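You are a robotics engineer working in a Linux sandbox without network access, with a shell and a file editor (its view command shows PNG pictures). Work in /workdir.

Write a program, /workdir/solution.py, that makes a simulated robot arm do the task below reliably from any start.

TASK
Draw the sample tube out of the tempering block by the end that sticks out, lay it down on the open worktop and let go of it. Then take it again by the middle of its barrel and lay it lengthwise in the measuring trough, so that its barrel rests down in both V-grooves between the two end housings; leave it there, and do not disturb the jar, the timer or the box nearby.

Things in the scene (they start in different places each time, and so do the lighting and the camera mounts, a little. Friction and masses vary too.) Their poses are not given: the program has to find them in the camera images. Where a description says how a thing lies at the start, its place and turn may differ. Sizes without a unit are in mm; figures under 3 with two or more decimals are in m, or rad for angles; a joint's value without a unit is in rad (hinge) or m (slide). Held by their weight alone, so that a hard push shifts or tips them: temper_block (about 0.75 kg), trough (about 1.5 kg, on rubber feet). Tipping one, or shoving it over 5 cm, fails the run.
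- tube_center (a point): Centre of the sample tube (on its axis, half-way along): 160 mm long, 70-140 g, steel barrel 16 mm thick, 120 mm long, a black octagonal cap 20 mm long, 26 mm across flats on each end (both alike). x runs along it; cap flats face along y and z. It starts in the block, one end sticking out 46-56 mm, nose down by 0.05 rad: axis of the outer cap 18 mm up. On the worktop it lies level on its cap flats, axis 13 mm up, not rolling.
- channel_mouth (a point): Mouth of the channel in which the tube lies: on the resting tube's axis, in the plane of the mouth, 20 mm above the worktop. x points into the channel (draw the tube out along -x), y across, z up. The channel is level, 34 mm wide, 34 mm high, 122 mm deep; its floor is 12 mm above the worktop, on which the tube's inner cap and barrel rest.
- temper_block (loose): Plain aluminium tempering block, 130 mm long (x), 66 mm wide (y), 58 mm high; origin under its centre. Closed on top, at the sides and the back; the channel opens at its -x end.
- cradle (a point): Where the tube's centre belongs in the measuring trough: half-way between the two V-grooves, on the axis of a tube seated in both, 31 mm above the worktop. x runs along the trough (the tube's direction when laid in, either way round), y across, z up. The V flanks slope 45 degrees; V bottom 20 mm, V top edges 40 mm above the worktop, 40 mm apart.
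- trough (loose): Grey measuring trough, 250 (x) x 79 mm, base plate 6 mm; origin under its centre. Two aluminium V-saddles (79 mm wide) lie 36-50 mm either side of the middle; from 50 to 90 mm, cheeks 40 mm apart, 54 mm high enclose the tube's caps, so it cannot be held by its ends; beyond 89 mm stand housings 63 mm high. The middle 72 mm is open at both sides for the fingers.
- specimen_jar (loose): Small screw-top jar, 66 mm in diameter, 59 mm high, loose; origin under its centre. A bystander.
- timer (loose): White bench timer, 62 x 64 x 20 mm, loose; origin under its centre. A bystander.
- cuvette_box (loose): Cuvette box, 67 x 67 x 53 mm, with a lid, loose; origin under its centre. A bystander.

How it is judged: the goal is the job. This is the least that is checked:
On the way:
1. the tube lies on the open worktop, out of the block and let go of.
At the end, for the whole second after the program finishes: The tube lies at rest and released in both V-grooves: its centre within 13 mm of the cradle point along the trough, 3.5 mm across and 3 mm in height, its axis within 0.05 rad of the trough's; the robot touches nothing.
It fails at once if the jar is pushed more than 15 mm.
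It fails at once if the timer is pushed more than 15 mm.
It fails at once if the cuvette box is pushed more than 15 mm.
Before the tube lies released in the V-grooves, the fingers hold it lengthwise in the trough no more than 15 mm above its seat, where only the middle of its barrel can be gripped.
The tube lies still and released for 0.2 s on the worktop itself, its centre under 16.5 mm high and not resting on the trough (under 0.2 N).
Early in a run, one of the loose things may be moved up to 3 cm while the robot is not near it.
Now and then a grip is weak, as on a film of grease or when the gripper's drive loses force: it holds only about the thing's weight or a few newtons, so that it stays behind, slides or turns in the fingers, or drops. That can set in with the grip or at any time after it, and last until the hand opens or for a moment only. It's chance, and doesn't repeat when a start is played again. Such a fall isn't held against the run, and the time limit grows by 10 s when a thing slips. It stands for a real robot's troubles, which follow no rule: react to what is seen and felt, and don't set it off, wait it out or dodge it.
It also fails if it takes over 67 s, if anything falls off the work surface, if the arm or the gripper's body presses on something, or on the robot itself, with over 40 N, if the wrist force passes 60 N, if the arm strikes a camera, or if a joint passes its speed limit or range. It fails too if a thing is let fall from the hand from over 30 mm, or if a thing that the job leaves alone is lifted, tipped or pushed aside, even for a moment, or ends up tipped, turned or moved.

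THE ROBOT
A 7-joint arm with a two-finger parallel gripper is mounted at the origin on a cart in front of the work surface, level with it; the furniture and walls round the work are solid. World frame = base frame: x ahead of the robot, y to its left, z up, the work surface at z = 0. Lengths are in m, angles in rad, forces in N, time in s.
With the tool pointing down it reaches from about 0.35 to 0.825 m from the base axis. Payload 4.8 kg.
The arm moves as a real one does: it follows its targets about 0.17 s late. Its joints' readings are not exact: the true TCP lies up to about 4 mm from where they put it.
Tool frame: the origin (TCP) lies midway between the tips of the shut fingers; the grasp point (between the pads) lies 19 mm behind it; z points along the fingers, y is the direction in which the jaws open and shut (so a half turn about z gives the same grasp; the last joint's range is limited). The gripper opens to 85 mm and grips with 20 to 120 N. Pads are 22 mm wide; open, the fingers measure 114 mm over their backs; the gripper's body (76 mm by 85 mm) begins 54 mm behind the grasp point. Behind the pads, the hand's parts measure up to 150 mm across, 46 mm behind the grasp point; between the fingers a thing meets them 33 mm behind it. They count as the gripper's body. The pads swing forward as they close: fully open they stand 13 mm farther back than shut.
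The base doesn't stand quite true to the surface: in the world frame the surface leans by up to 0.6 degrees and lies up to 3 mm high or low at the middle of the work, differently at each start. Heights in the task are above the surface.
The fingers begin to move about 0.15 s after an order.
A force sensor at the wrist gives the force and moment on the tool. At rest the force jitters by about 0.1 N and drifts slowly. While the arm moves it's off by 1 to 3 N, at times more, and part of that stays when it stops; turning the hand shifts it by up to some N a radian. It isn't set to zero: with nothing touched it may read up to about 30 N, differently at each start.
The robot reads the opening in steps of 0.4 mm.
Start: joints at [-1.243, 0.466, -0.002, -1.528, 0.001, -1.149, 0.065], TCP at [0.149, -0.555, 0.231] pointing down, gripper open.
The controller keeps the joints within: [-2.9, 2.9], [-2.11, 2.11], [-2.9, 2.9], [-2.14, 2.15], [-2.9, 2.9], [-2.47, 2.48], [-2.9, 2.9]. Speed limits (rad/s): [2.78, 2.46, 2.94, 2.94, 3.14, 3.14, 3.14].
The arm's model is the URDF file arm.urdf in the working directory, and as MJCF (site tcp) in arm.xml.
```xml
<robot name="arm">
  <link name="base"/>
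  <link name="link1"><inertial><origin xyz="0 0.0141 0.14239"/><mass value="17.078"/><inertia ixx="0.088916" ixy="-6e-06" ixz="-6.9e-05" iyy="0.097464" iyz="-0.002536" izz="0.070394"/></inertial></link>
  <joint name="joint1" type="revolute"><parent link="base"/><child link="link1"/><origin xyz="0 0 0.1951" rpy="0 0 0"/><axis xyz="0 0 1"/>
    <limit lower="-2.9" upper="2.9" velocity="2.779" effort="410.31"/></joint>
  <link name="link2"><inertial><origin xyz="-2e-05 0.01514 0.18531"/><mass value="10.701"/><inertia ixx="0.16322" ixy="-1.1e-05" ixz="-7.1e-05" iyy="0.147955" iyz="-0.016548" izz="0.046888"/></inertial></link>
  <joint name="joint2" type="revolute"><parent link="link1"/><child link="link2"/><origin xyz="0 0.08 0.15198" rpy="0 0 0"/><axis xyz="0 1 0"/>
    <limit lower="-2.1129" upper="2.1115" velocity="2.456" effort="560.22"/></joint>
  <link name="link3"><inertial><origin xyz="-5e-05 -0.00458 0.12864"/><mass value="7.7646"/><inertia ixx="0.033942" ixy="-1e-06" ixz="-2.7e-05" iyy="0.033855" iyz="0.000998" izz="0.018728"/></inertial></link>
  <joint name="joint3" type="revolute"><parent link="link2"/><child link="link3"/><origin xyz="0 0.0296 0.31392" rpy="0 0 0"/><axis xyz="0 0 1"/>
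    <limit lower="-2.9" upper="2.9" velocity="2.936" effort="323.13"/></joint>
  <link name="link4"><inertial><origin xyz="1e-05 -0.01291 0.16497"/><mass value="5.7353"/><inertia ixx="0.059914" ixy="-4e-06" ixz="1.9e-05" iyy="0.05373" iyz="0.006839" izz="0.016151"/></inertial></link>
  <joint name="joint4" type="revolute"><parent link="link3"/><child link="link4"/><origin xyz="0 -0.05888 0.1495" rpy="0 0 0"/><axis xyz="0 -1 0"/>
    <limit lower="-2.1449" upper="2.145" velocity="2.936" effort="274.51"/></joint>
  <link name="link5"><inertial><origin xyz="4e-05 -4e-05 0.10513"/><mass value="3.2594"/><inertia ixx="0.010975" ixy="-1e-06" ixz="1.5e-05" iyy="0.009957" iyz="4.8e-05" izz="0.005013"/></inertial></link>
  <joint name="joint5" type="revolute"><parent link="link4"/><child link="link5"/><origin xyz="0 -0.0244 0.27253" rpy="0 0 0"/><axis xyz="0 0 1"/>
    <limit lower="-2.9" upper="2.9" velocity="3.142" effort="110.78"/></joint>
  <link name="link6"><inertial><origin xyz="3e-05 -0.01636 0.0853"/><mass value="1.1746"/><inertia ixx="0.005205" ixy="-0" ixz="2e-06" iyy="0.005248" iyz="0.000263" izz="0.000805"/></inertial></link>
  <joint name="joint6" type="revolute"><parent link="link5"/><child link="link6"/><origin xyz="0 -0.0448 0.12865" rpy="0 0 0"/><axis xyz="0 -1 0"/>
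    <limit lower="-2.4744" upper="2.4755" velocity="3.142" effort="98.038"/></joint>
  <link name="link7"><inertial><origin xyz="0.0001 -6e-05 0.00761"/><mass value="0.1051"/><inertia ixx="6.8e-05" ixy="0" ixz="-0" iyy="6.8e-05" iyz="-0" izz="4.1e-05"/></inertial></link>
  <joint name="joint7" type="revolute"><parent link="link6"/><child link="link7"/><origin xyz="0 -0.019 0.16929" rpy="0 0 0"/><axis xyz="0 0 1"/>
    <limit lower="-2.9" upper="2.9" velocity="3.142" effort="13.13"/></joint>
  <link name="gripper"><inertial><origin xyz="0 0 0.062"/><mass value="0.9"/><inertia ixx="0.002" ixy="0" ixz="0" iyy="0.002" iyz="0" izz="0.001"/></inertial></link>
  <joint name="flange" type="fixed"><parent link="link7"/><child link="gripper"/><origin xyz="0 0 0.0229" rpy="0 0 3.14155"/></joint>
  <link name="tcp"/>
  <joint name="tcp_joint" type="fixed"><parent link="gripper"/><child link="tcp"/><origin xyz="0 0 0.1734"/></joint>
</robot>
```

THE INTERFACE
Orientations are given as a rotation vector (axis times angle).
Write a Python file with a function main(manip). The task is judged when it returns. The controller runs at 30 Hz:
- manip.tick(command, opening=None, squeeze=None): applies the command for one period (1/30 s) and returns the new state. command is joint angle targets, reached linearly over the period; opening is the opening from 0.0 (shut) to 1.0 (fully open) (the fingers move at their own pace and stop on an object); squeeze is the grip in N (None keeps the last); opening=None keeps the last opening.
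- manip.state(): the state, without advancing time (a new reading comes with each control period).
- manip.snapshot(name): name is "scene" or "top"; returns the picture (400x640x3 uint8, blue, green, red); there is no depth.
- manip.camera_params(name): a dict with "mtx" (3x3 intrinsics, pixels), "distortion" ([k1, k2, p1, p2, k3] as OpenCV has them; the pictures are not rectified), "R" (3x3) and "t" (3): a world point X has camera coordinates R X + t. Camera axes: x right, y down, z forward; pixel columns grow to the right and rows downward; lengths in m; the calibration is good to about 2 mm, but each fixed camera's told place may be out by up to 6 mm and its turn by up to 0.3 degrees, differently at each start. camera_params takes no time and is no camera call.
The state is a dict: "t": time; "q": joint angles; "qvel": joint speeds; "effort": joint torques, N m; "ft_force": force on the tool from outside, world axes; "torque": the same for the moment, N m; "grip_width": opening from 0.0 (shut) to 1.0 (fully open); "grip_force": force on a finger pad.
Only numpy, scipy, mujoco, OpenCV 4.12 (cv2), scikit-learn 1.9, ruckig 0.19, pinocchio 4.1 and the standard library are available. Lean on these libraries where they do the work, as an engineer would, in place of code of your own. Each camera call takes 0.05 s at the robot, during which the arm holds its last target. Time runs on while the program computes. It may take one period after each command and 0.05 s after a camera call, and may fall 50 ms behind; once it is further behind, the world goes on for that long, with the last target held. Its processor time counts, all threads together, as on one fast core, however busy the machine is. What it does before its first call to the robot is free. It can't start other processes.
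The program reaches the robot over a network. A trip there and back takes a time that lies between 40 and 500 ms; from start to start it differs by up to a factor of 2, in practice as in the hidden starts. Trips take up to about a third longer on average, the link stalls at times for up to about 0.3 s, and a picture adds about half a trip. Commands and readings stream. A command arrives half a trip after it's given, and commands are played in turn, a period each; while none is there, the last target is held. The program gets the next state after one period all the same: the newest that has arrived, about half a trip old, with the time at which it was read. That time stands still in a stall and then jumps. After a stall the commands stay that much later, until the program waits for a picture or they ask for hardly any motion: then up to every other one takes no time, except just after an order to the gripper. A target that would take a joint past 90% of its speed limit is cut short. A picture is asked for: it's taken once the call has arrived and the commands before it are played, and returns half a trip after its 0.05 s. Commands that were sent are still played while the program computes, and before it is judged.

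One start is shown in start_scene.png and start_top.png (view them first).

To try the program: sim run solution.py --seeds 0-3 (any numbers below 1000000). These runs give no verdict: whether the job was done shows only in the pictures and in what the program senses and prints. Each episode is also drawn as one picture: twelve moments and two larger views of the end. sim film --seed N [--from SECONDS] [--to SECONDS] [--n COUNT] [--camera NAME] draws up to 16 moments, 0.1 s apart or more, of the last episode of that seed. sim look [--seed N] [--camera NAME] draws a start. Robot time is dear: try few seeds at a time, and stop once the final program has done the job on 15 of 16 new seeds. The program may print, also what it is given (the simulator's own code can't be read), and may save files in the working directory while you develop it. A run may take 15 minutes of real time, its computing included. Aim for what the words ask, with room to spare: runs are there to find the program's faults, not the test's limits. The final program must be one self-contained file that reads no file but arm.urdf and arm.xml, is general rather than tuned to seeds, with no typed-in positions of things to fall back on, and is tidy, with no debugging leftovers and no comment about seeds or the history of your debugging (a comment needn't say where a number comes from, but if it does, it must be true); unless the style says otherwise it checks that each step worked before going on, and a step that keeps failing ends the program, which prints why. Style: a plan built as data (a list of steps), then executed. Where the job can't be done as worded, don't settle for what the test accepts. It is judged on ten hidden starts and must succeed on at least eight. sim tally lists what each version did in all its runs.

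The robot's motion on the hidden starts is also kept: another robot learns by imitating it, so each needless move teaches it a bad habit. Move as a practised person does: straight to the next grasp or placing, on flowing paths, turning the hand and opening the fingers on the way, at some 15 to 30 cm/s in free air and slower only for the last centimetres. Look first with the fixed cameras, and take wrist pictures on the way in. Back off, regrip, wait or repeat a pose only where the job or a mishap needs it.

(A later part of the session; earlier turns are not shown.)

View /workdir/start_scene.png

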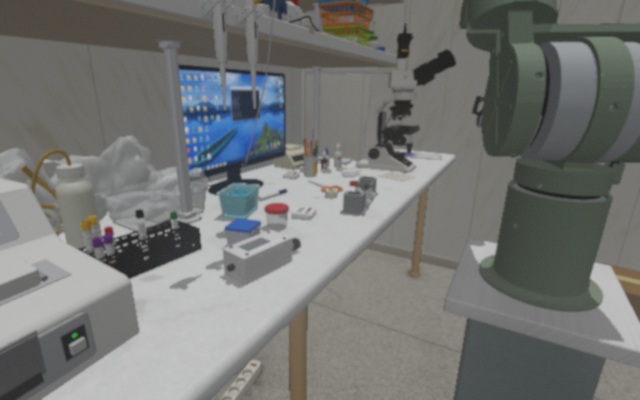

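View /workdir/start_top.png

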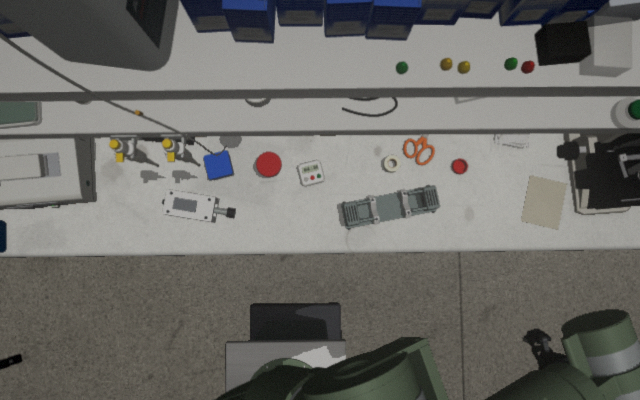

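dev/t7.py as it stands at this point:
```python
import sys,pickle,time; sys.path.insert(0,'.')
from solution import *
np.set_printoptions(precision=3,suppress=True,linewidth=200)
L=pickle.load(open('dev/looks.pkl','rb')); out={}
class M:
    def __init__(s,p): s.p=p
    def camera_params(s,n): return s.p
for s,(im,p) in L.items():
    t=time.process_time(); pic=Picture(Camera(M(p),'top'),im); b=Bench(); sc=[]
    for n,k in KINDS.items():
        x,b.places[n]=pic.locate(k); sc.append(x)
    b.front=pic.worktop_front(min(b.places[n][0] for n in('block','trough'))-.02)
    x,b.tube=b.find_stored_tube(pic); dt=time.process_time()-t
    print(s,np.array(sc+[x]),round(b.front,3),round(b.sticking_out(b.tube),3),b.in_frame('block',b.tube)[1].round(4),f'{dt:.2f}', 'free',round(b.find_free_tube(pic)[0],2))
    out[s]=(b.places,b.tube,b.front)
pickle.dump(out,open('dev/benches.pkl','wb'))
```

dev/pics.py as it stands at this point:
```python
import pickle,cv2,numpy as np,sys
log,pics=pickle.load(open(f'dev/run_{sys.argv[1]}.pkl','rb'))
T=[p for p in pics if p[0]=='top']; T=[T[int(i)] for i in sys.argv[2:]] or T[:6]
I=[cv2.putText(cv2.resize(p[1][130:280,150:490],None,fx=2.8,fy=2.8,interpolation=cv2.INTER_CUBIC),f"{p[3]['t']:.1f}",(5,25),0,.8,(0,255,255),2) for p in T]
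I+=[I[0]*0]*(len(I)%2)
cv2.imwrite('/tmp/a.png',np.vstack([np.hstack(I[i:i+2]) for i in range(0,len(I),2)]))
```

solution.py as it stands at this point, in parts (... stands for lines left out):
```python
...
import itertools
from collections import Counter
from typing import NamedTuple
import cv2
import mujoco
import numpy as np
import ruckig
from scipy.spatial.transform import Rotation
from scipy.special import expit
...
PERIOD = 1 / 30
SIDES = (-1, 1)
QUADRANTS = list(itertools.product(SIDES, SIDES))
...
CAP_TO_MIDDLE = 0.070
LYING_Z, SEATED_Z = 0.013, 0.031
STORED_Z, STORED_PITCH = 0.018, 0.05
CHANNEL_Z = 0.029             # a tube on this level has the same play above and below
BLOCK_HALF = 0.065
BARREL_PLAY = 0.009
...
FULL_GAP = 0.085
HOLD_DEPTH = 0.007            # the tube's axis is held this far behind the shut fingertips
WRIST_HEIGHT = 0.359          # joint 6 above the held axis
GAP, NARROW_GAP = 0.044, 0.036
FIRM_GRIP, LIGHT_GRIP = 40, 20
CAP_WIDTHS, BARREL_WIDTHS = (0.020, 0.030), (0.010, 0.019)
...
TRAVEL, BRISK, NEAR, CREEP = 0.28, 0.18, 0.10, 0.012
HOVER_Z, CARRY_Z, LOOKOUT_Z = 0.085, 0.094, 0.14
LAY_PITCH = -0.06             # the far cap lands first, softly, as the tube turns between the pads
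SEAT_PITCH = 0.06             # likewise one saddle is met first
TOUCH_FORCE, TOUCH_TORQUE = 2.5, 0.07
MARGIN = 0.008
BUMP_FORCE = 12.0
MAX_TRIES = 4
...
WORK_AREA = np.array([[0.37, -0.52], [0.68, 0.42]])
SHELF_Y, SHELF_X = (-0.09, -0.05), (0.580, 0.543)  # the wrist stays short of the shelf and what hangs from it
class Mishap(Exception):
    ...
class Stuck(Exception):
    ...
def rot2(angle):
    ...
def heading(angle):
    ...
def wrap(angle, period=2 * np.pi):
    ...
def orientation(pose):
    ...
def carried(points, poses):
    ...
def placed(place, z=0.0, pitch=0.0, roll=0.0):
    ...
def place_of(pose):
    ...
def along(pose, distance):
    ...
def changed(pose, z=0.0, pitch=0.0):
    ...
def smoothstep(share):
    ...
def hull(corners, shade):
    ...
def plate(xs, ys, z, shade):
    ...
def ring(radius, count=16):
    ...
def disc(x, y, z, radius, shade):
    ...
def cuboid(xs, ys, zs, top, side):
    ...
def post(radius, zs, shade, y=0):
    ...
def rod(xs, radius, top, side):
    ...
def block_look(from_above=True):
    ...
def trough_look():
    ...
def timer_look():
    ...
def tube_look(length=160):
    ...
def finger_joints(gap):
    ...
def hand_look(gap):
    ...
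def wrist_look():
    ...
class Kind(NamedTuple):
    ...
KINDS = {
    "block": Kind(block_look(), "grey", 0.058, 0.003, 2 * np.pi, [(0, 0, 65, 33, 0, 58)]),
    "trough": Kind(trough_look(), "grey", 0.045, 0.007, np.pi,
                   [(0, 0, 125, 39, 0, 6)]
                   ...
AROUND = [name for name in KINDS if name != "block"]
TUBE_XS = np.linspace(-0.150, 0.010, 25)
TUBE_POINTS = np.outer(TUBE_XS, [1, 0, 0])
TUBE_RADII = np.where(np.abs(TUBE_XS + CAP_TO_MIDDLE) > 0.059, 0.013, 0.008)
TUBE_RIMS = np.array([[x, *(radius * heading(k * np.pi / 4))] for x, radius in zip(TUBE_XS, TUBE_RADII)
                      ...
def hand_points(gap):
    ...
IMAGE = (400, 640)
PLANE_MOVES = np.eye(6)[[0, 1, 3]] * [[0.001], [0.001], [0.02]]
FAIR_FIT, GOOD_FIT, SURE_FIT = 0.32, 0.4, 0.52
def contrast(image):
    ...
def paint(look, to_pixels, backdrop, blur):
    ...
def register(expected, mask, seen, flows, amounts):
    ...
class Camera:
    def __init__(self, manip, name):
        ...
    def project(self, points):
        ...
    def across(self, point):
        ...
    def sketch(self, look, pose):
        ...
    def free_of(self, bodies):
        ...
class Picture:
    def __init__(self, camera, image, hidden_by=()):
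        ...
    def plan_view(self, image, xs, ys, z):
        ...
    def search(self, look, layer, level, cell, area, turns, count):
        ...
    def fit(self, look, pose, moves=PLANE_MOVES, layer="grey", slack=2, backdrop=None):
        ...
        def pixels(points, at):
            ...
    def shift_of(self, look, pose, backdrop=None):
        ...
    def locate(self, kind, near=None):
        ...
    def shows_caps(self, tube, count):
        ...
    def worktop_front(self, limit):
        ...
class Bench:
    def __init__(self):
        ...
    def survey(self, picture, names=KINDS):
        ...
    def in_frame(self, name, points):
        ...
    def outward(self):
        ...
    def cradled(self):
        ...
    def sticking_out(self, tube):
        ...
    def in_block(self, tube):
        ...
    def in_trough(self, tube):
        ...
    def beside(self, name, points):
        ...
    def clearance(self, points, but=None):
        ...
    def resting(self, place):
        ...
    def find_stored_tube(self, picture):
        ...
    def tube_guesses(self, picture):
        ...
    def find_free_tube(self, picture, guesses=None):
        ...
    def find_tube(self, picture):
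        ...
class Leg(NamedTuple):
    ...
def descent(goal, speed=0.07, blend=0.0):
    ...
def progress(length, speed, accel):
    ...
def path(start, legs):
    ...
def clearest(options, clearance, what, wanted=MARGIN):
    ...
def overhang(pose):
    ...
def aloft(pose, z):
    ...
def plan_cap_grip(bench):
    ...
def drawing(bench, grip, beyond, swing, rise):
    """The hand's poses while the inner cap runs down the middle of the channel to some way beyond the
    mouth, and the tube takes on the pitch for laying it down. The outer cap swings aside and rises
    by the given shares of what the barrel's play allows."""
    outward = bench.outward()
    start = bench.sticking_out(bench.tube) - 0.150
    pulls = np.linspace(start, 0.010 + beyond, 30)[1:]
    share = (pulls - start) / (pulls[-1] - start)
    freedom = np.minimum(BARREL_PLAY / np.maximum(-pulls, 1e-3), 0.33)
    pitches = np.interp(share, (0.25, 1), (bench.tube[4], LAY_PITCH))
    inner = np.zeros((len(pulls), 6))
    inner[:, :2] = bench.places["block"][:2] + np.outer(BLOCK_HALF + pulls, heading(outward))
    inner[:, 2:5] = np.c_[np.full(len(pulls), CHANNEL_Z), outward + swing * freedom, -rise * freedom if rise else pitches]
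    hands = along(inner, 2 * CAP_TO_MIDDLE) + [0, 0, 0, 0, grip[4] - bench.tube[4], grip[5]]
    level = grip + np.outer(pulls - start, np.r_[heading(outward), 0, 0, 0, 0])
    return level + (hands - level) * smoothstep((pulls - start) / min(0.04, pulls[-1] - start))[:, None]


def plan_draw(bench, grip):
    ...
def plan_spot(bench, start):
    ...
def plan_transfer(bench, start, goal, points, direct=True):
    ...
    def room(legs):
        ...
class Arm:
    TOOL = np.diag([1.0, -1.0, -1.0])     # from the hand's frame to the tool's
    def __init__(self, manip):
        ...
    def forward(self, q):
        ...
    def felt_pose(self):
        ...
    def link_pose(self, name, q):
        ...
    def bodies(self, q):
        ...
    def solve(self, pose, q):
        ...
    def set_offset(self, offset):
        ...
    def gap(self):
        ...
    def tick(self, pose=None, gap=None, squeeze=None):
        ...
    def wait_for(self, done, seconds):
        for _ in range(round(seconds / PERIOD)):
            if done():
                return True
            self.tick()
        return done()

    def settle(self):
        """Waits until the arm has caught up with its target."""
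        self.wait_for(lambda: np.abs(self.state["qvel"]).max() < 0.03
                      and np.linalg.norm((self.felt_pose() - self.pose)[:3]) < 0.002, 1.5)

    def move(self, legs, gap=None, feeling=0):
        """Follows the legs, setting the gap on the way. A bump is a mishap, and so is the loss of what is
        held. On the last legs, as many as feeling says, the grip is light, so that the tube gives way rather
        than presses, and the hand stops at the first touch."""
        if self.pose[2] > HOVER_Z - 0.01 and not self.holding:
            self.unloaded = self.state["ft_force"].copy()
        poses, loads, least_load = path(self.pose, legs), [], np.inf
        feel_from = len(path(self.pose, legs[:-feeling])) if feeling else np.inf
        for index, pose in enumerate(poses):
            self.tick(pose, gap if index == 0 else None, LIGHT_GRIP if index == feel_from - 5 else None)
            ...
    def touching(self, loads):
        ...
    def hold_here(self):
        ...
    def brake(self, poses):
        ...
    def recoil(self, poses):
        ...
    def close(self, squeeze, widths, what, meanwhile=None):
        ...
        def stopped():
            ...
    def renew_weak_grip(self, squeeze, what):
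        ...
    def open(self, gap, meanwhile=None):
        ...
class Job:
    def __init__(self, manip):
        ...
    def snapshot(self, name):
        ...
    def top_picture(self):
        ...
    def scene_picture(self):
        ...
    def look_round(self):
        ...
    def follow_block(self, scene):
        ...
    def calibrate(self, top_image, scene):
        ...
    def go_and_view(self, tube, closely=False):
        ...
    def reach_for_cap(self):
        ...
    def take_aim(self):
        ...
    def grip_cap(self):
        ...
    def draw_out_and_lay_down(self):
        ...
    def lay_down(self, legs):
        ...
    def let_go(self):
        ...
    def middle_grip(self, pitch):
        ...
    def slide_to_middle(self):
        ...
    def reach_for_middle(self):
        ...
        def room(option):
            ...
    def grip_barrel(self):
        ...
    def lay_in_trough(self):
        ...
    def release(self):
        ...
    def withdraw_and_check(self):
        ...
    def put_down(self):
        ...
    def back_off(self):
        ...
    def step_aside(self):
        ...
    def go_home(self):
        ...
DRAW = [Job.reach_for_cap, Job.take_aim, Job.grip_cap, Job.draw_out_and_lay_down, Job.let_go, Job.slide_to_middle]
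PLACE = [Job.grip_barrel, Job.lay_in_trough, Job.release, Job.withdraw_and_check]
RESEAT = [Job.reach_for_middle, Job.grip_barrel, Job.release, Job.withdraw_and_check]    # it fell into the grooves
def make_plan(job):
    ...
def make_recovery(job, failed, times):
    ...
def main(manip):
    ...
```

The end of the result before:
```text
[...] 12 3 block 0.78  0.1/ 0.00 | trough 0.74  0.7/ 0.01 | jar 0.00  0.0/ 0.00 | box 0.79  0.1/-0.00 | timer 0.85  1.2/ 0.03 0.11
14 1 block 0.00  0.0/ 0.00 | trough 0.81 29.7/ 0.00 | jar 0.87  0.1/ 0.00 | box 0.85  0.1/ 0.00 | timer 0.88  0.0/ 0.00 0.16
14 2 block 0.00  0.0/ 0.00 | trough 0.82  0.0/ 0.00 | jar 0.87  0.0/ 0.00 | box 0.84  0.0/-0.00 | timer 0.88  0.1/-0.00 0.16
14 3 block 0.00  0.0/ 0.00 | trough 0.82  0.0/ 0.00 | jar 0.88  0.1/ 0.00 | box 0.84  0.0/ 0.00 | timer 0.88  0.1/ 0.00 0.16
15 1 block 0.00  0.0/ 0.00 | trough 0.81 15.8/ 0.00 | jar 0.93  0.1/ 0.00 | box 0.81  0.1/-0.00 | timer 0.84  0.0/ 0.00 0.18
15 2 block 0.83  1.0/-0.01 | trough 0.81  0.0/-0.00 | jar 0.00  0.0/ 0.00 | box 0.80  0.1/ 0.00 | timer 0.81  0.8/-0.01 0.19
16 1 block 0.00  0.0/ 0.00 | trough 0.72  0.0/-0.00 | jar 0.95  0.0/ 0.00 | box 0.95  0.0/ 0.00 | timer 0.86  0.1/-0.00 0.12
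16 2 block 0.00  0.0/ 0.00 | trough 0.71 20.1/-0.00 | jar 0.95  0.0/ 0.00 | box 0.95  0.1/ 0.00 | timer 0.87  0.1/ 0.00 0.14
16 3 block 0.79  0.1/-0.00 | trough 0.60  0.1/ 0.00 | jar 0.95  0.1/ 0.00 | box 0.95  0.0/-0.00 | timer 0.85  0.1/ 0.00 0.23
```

```bash
cd /workdir && cat > /tmp/e.py <<'E'
exec(open('dev/ed.py').read())
SEC("    def settle(self):","    def move(",'''    def settle(self):
        """Waits until the arm has caught up with its target."""
        def lag():
            return np.linalg.norm((self.felt_pose() - self.pose)[:3])

        self.wait_for(lambda: np.abs(self.state["qvel"]).max() < 0.03 and lag() < 0.002, 1.5)
        if lag() > 0.006:
            raise Mishap("the hand did not reach its target")

''')
W()
E
python /tmp/e.py; awk 'length>120{print FILENAME":"NR": "length": "$0}' solution.py; python - <<'E'
import ast,re,collections
s=open('/workdir/solution.py').read(); t=ast.parse(s)
names=set()
for n in ast.walk(t):
    if isinstance(n,(ast.FunctionDef,ast.ClassDef)): names.add(n.name)
    if isinstance(n,ast.Name) and isinstance(n.ctx,ast.Store): names.add(n.id)
    if isinstance(n,ast.Attribute) and isinstance(n.ctx,ast.Store): names.add(n.attr)
    if isinstance(n,ast.arg): names.add(n.arg)
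    if isinstance(n,ast.alias): names.add(n.asname or n.name)
print([n for n in names if len(re.findall(r'\b'+re.escape(n)+r'\b',s))<2])
for f in ast.walk(t):
    if isinstance(f,ast.FunctionDef):
        st={n.id for n in ast.walk(f) if isinstance(n,ast.Name) and isinstance(n.ctx,ast.Store)}|{a.arg for a in f.args.args}
        ld={n.id for n in ast.walk(f) if isinstance(n,ast.Name) and isinstance(n.ctx,ast.Load)}
        if st-ld-{'_','self'}: print(f.name,st-ld)
E
```

```text
solution.py:676: 122:     inner[:, 2:5] = np.c_[np.full(len(pulls), CHANNEL_Z), outward + swing * freedom, -rise * freedom if rise else pitches]
solution.py:993: 122:         options = [(pose, 0.175, 0.035) for pose in sorted(aside, key=lambda pose: np.linalg.norm((pose - arm.pose)[:2]))]
['current_position', 'max_acceleration', 'main', 'max_jerk', 'target_position', 'max_velocity']
```

```bash
cd /workdir && export OMP_NUM_THREADS=1 OPENBLAS_NUM_THREADS=1; cat > /tmp/e.py <<'E'
exec(open('dev/ed.py').read())
R("""    pitches = np.interp(share, (0.25, 1), (bench.tube[4], LAY_PITCH))
""","""    pitches = -rise * freedom if rise else np.interp(share, (0.25, 1), (bench.tube[4], LAY_PITCH))
""")
R("outward + swing * freedom, -rise * freedom if rise else pitches]","outward + swing * freedom, pitches]")
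R("""        options = [(pose, 0.175, 0.035) for pose in sorted(aside, key=lambda pose: np.linalg.norm((pose - arm.pose)[:2]))]
""","""        aside.sort(key=lambda pose: np.linalg.norm((pose - arm.pose)[:2]))
        options = [(pose, 0.175, 0.035) for pose in aside]
""")
W()
E
python /tmp/e.py; python dev/t10.py | grep -c "T="; python dev/t7.py 2>&1 | tail -4; unset OMP_NUM_THREADS OPENBLAS_NUM_THREADS; sim run solution.py --seeds 100-103
```

```text
58
54 [0.751 0.773 0.94  0.828 0.821 0.961] 0.396 0.054 -0.0005 0.38 free 0.0
55 [0.699 0.766 0.921 0.869 0.829 0.882] 0.401 0.051 0.0022 0.44 free 0.34
56 [0.842 0.785 0.945 0.831 0.854 0.878] 0.393 0.049 -0.0005 0.34 free 0.39
57 [0.723 0.777 0.946 0.908 0.824 0.869] 0.397 0.051 0.0001 0.36 free 0.36
seed 100: ran (18.35 s, 0.49 s of it while the program computed)
  peaks (forces smoothed over 0.04 s; joint_speed as a share of its limit): {'wrist_N': 5.42, 'joint_speed': 0.4}
  printed:
    The tube lies in the V-grooves.
seed 101: ran (18.49 s, 0.46 s of it while the program computed)
  peaks (forces smoothed over 0.04 s; joint_speed as a share of its limit): {'wrist_N': 6.03, 'joint_speed': 0.38}
  printed:
    The tube lies in the V-grooves.
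seed 102: ran (18.78 s, 0.47 s of it while the program computed)
  peaks (forces smoothed over 0.04 s; joint_speed as a share of its limit): {'wrist_N': 6.16, 'joint_speed': 0.44}
  printed:
    The tube lies in the V-grooves.
seed 103: ran (18.26 s, 0.45 s of it while the program computed)
  peaks (forces smoothed over 0.04 s; joint_speed as a share of its limit): {'wrist_N': 9.53, 'joint_speed': 0.32}
  printed:
    The tube lies in the V-grooves.
seed 100 drawn, picture: /workdir/pics/film_22_100.png
seed 101 drawn, picture: /workdir/pics/film_22_101.png
seed 102 drawn, picture: /workdir/pics/film_22_102.png
seed 103 drawn, picture: /workdir/pics/film_22_103.png
4 run
```

```bash
cd /workdir && cat > dev/ends.py <<'E'
import sys,cv2,numpy as np
I=[]
for f in sys.argv[1:]:
    im=cv2.imread(f); a=cv2.resize(im[815:995,110:530],None,fx=2.2,fy=2.2,interpolation=cv2.INTER_CUBIC)
    b=cv2.resize(im[830:1010,800:1030],None,fx=2.2,fy=2.2,interpolation=cv2.INTER_CUBIC)
    I.append(cv2.putText(np.hstack([a,b]),f.split('_')[-1][:-4],(5,28),0,1,(0,0,255),2))
cv2.imwrite('/tmp/a.png',np.vstack(I))
E
python dev/ends.py pics/film_22_10{0,1,2,3}.png
```

View /tmp/a.png

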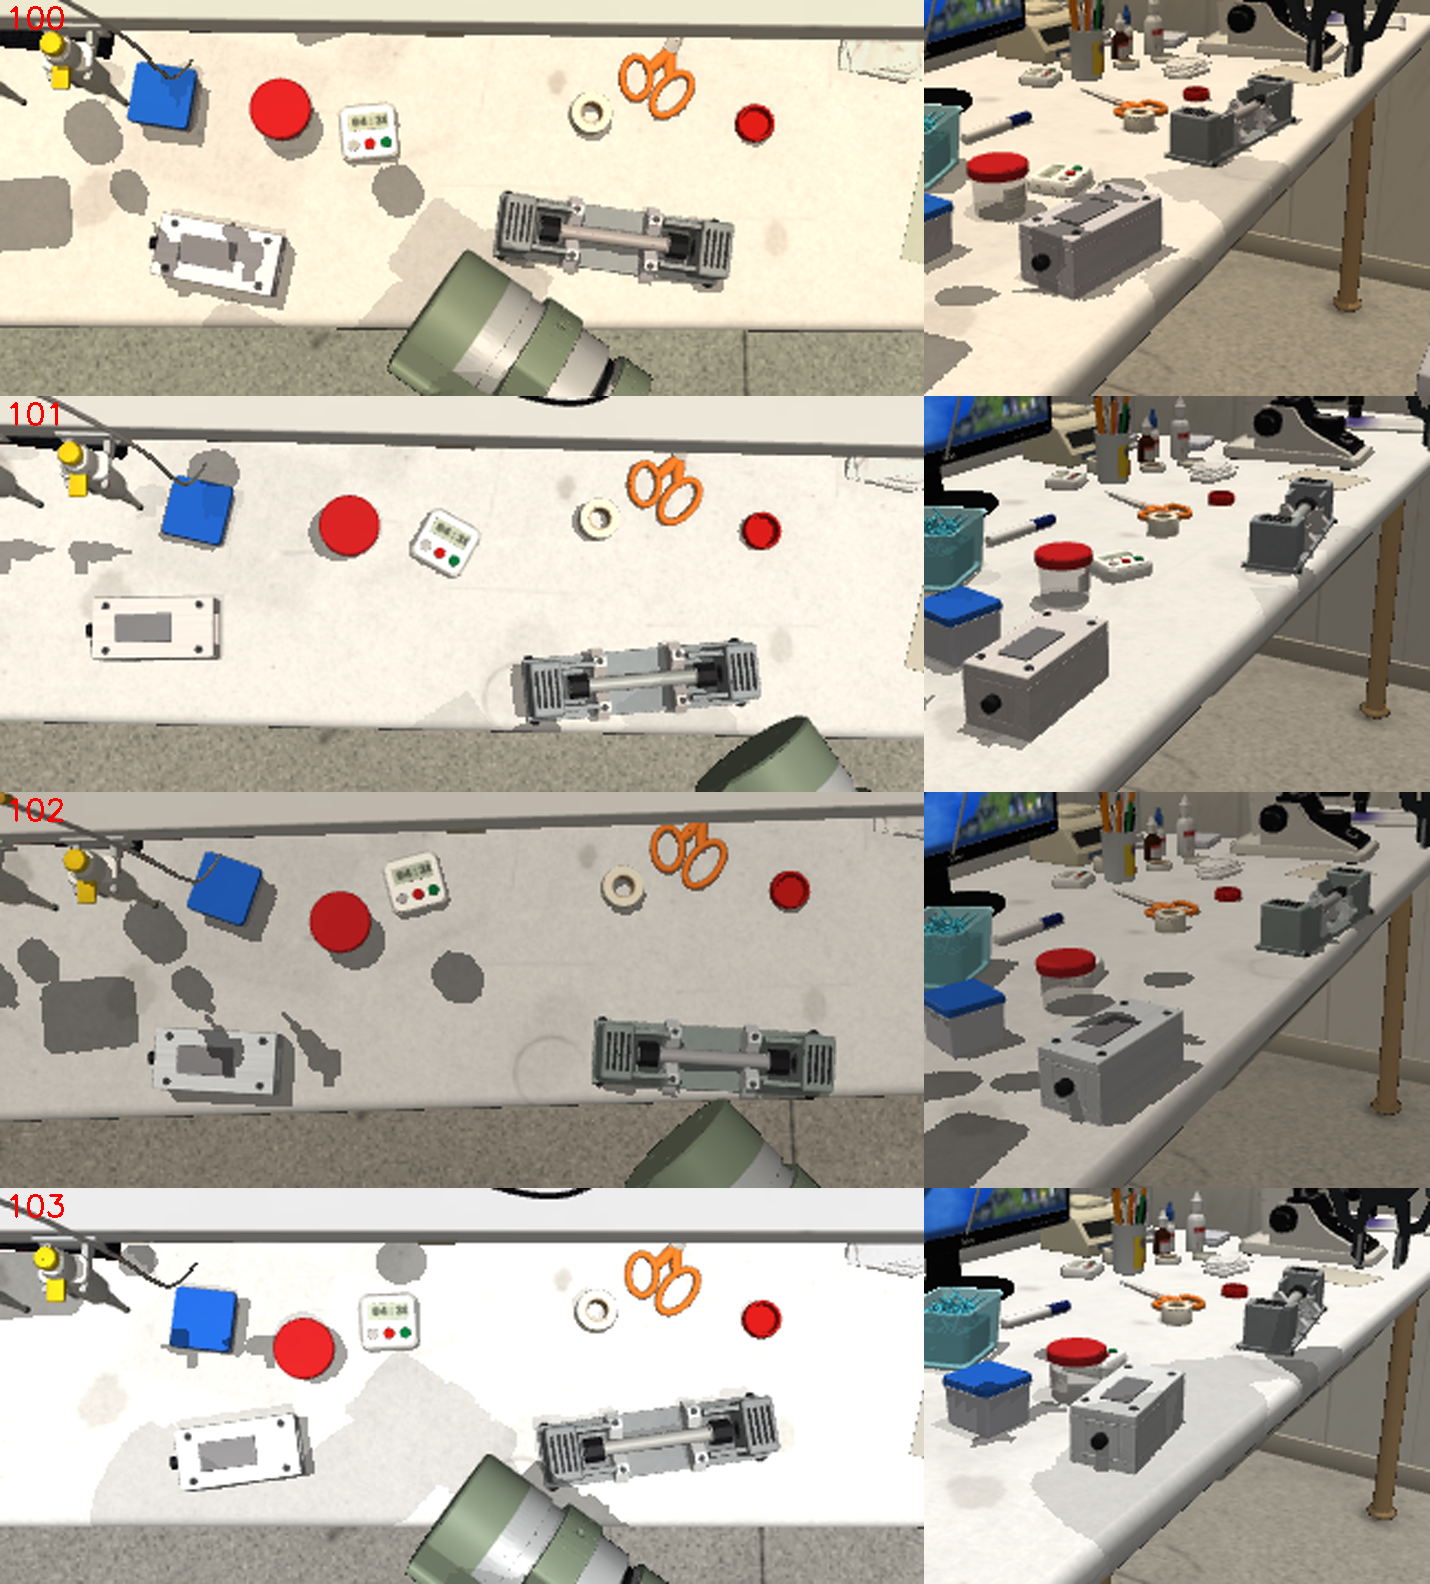

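```bash
cd /workdir && sim run solution.py --seeds 104-109 | grep -v drawn; python dev/ends.py $(ls -t pics/film_*_10[4-9].png | sort -t_ -k3)
```

View /tmp/a.png

```text
seed 104: ran (18.87 s, 0.4 s of it while the program computed)
  peaks (forces smoothed over 0.04 s; joint_speed as a share of its limit): {'wrist_N': 6.09, 'joint_speed': 0.41}
  printed:
    The tube lies in the V-grooves.
seed 105: ran (19.12 s, 0.41 s of it while the program computed)
  peaks (forces smoothed over 0.04 s; joint_speed as a share of its limit): {'wrist_N': 32.77, 'joint_speed': 0.45}
  printed:
    The tube lies in the V-grooves.
seed 106: ran (18.77 s, 0.45 s of it while the program computed)
  peaks (forces smoothed over 0.04 s; joint_speed as a share of its limit): {'wrist_N': 20.74, 'joint_speed': 0.4}
  printed:
    The tube lies in the V-grooves.
seed 107: ran (17.82 s, 0.42 s of it while the program computed)
  peaks (forces smoothed over 0.04 s; joint_speed as a share of its limit): {'wrist_N': 10.02, 'joint_speed': 0.41}
  printed:
    The tube lies in the V-grooves.
seed 108: ran (18.94 s, 0.58 s of it while the program computed)
  peaks (forces smoothed over 0.04 s; joint_speed as a share of its limit): {'wrist_N': 8.93, 'joint_speed': 0.35}
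  printed:
    The tube lies in the V-grooves.
seed 109: ran (18.01 s, 0.64 s of it while the program computed)
  peaks (forces smoothed over 0.04 s; joint_speed as a share of its limit): {'wrist_N': 6.82, 'joint_speed': 0.42}
  printed:
    The tube lies in the V-grooves.
6 run
```

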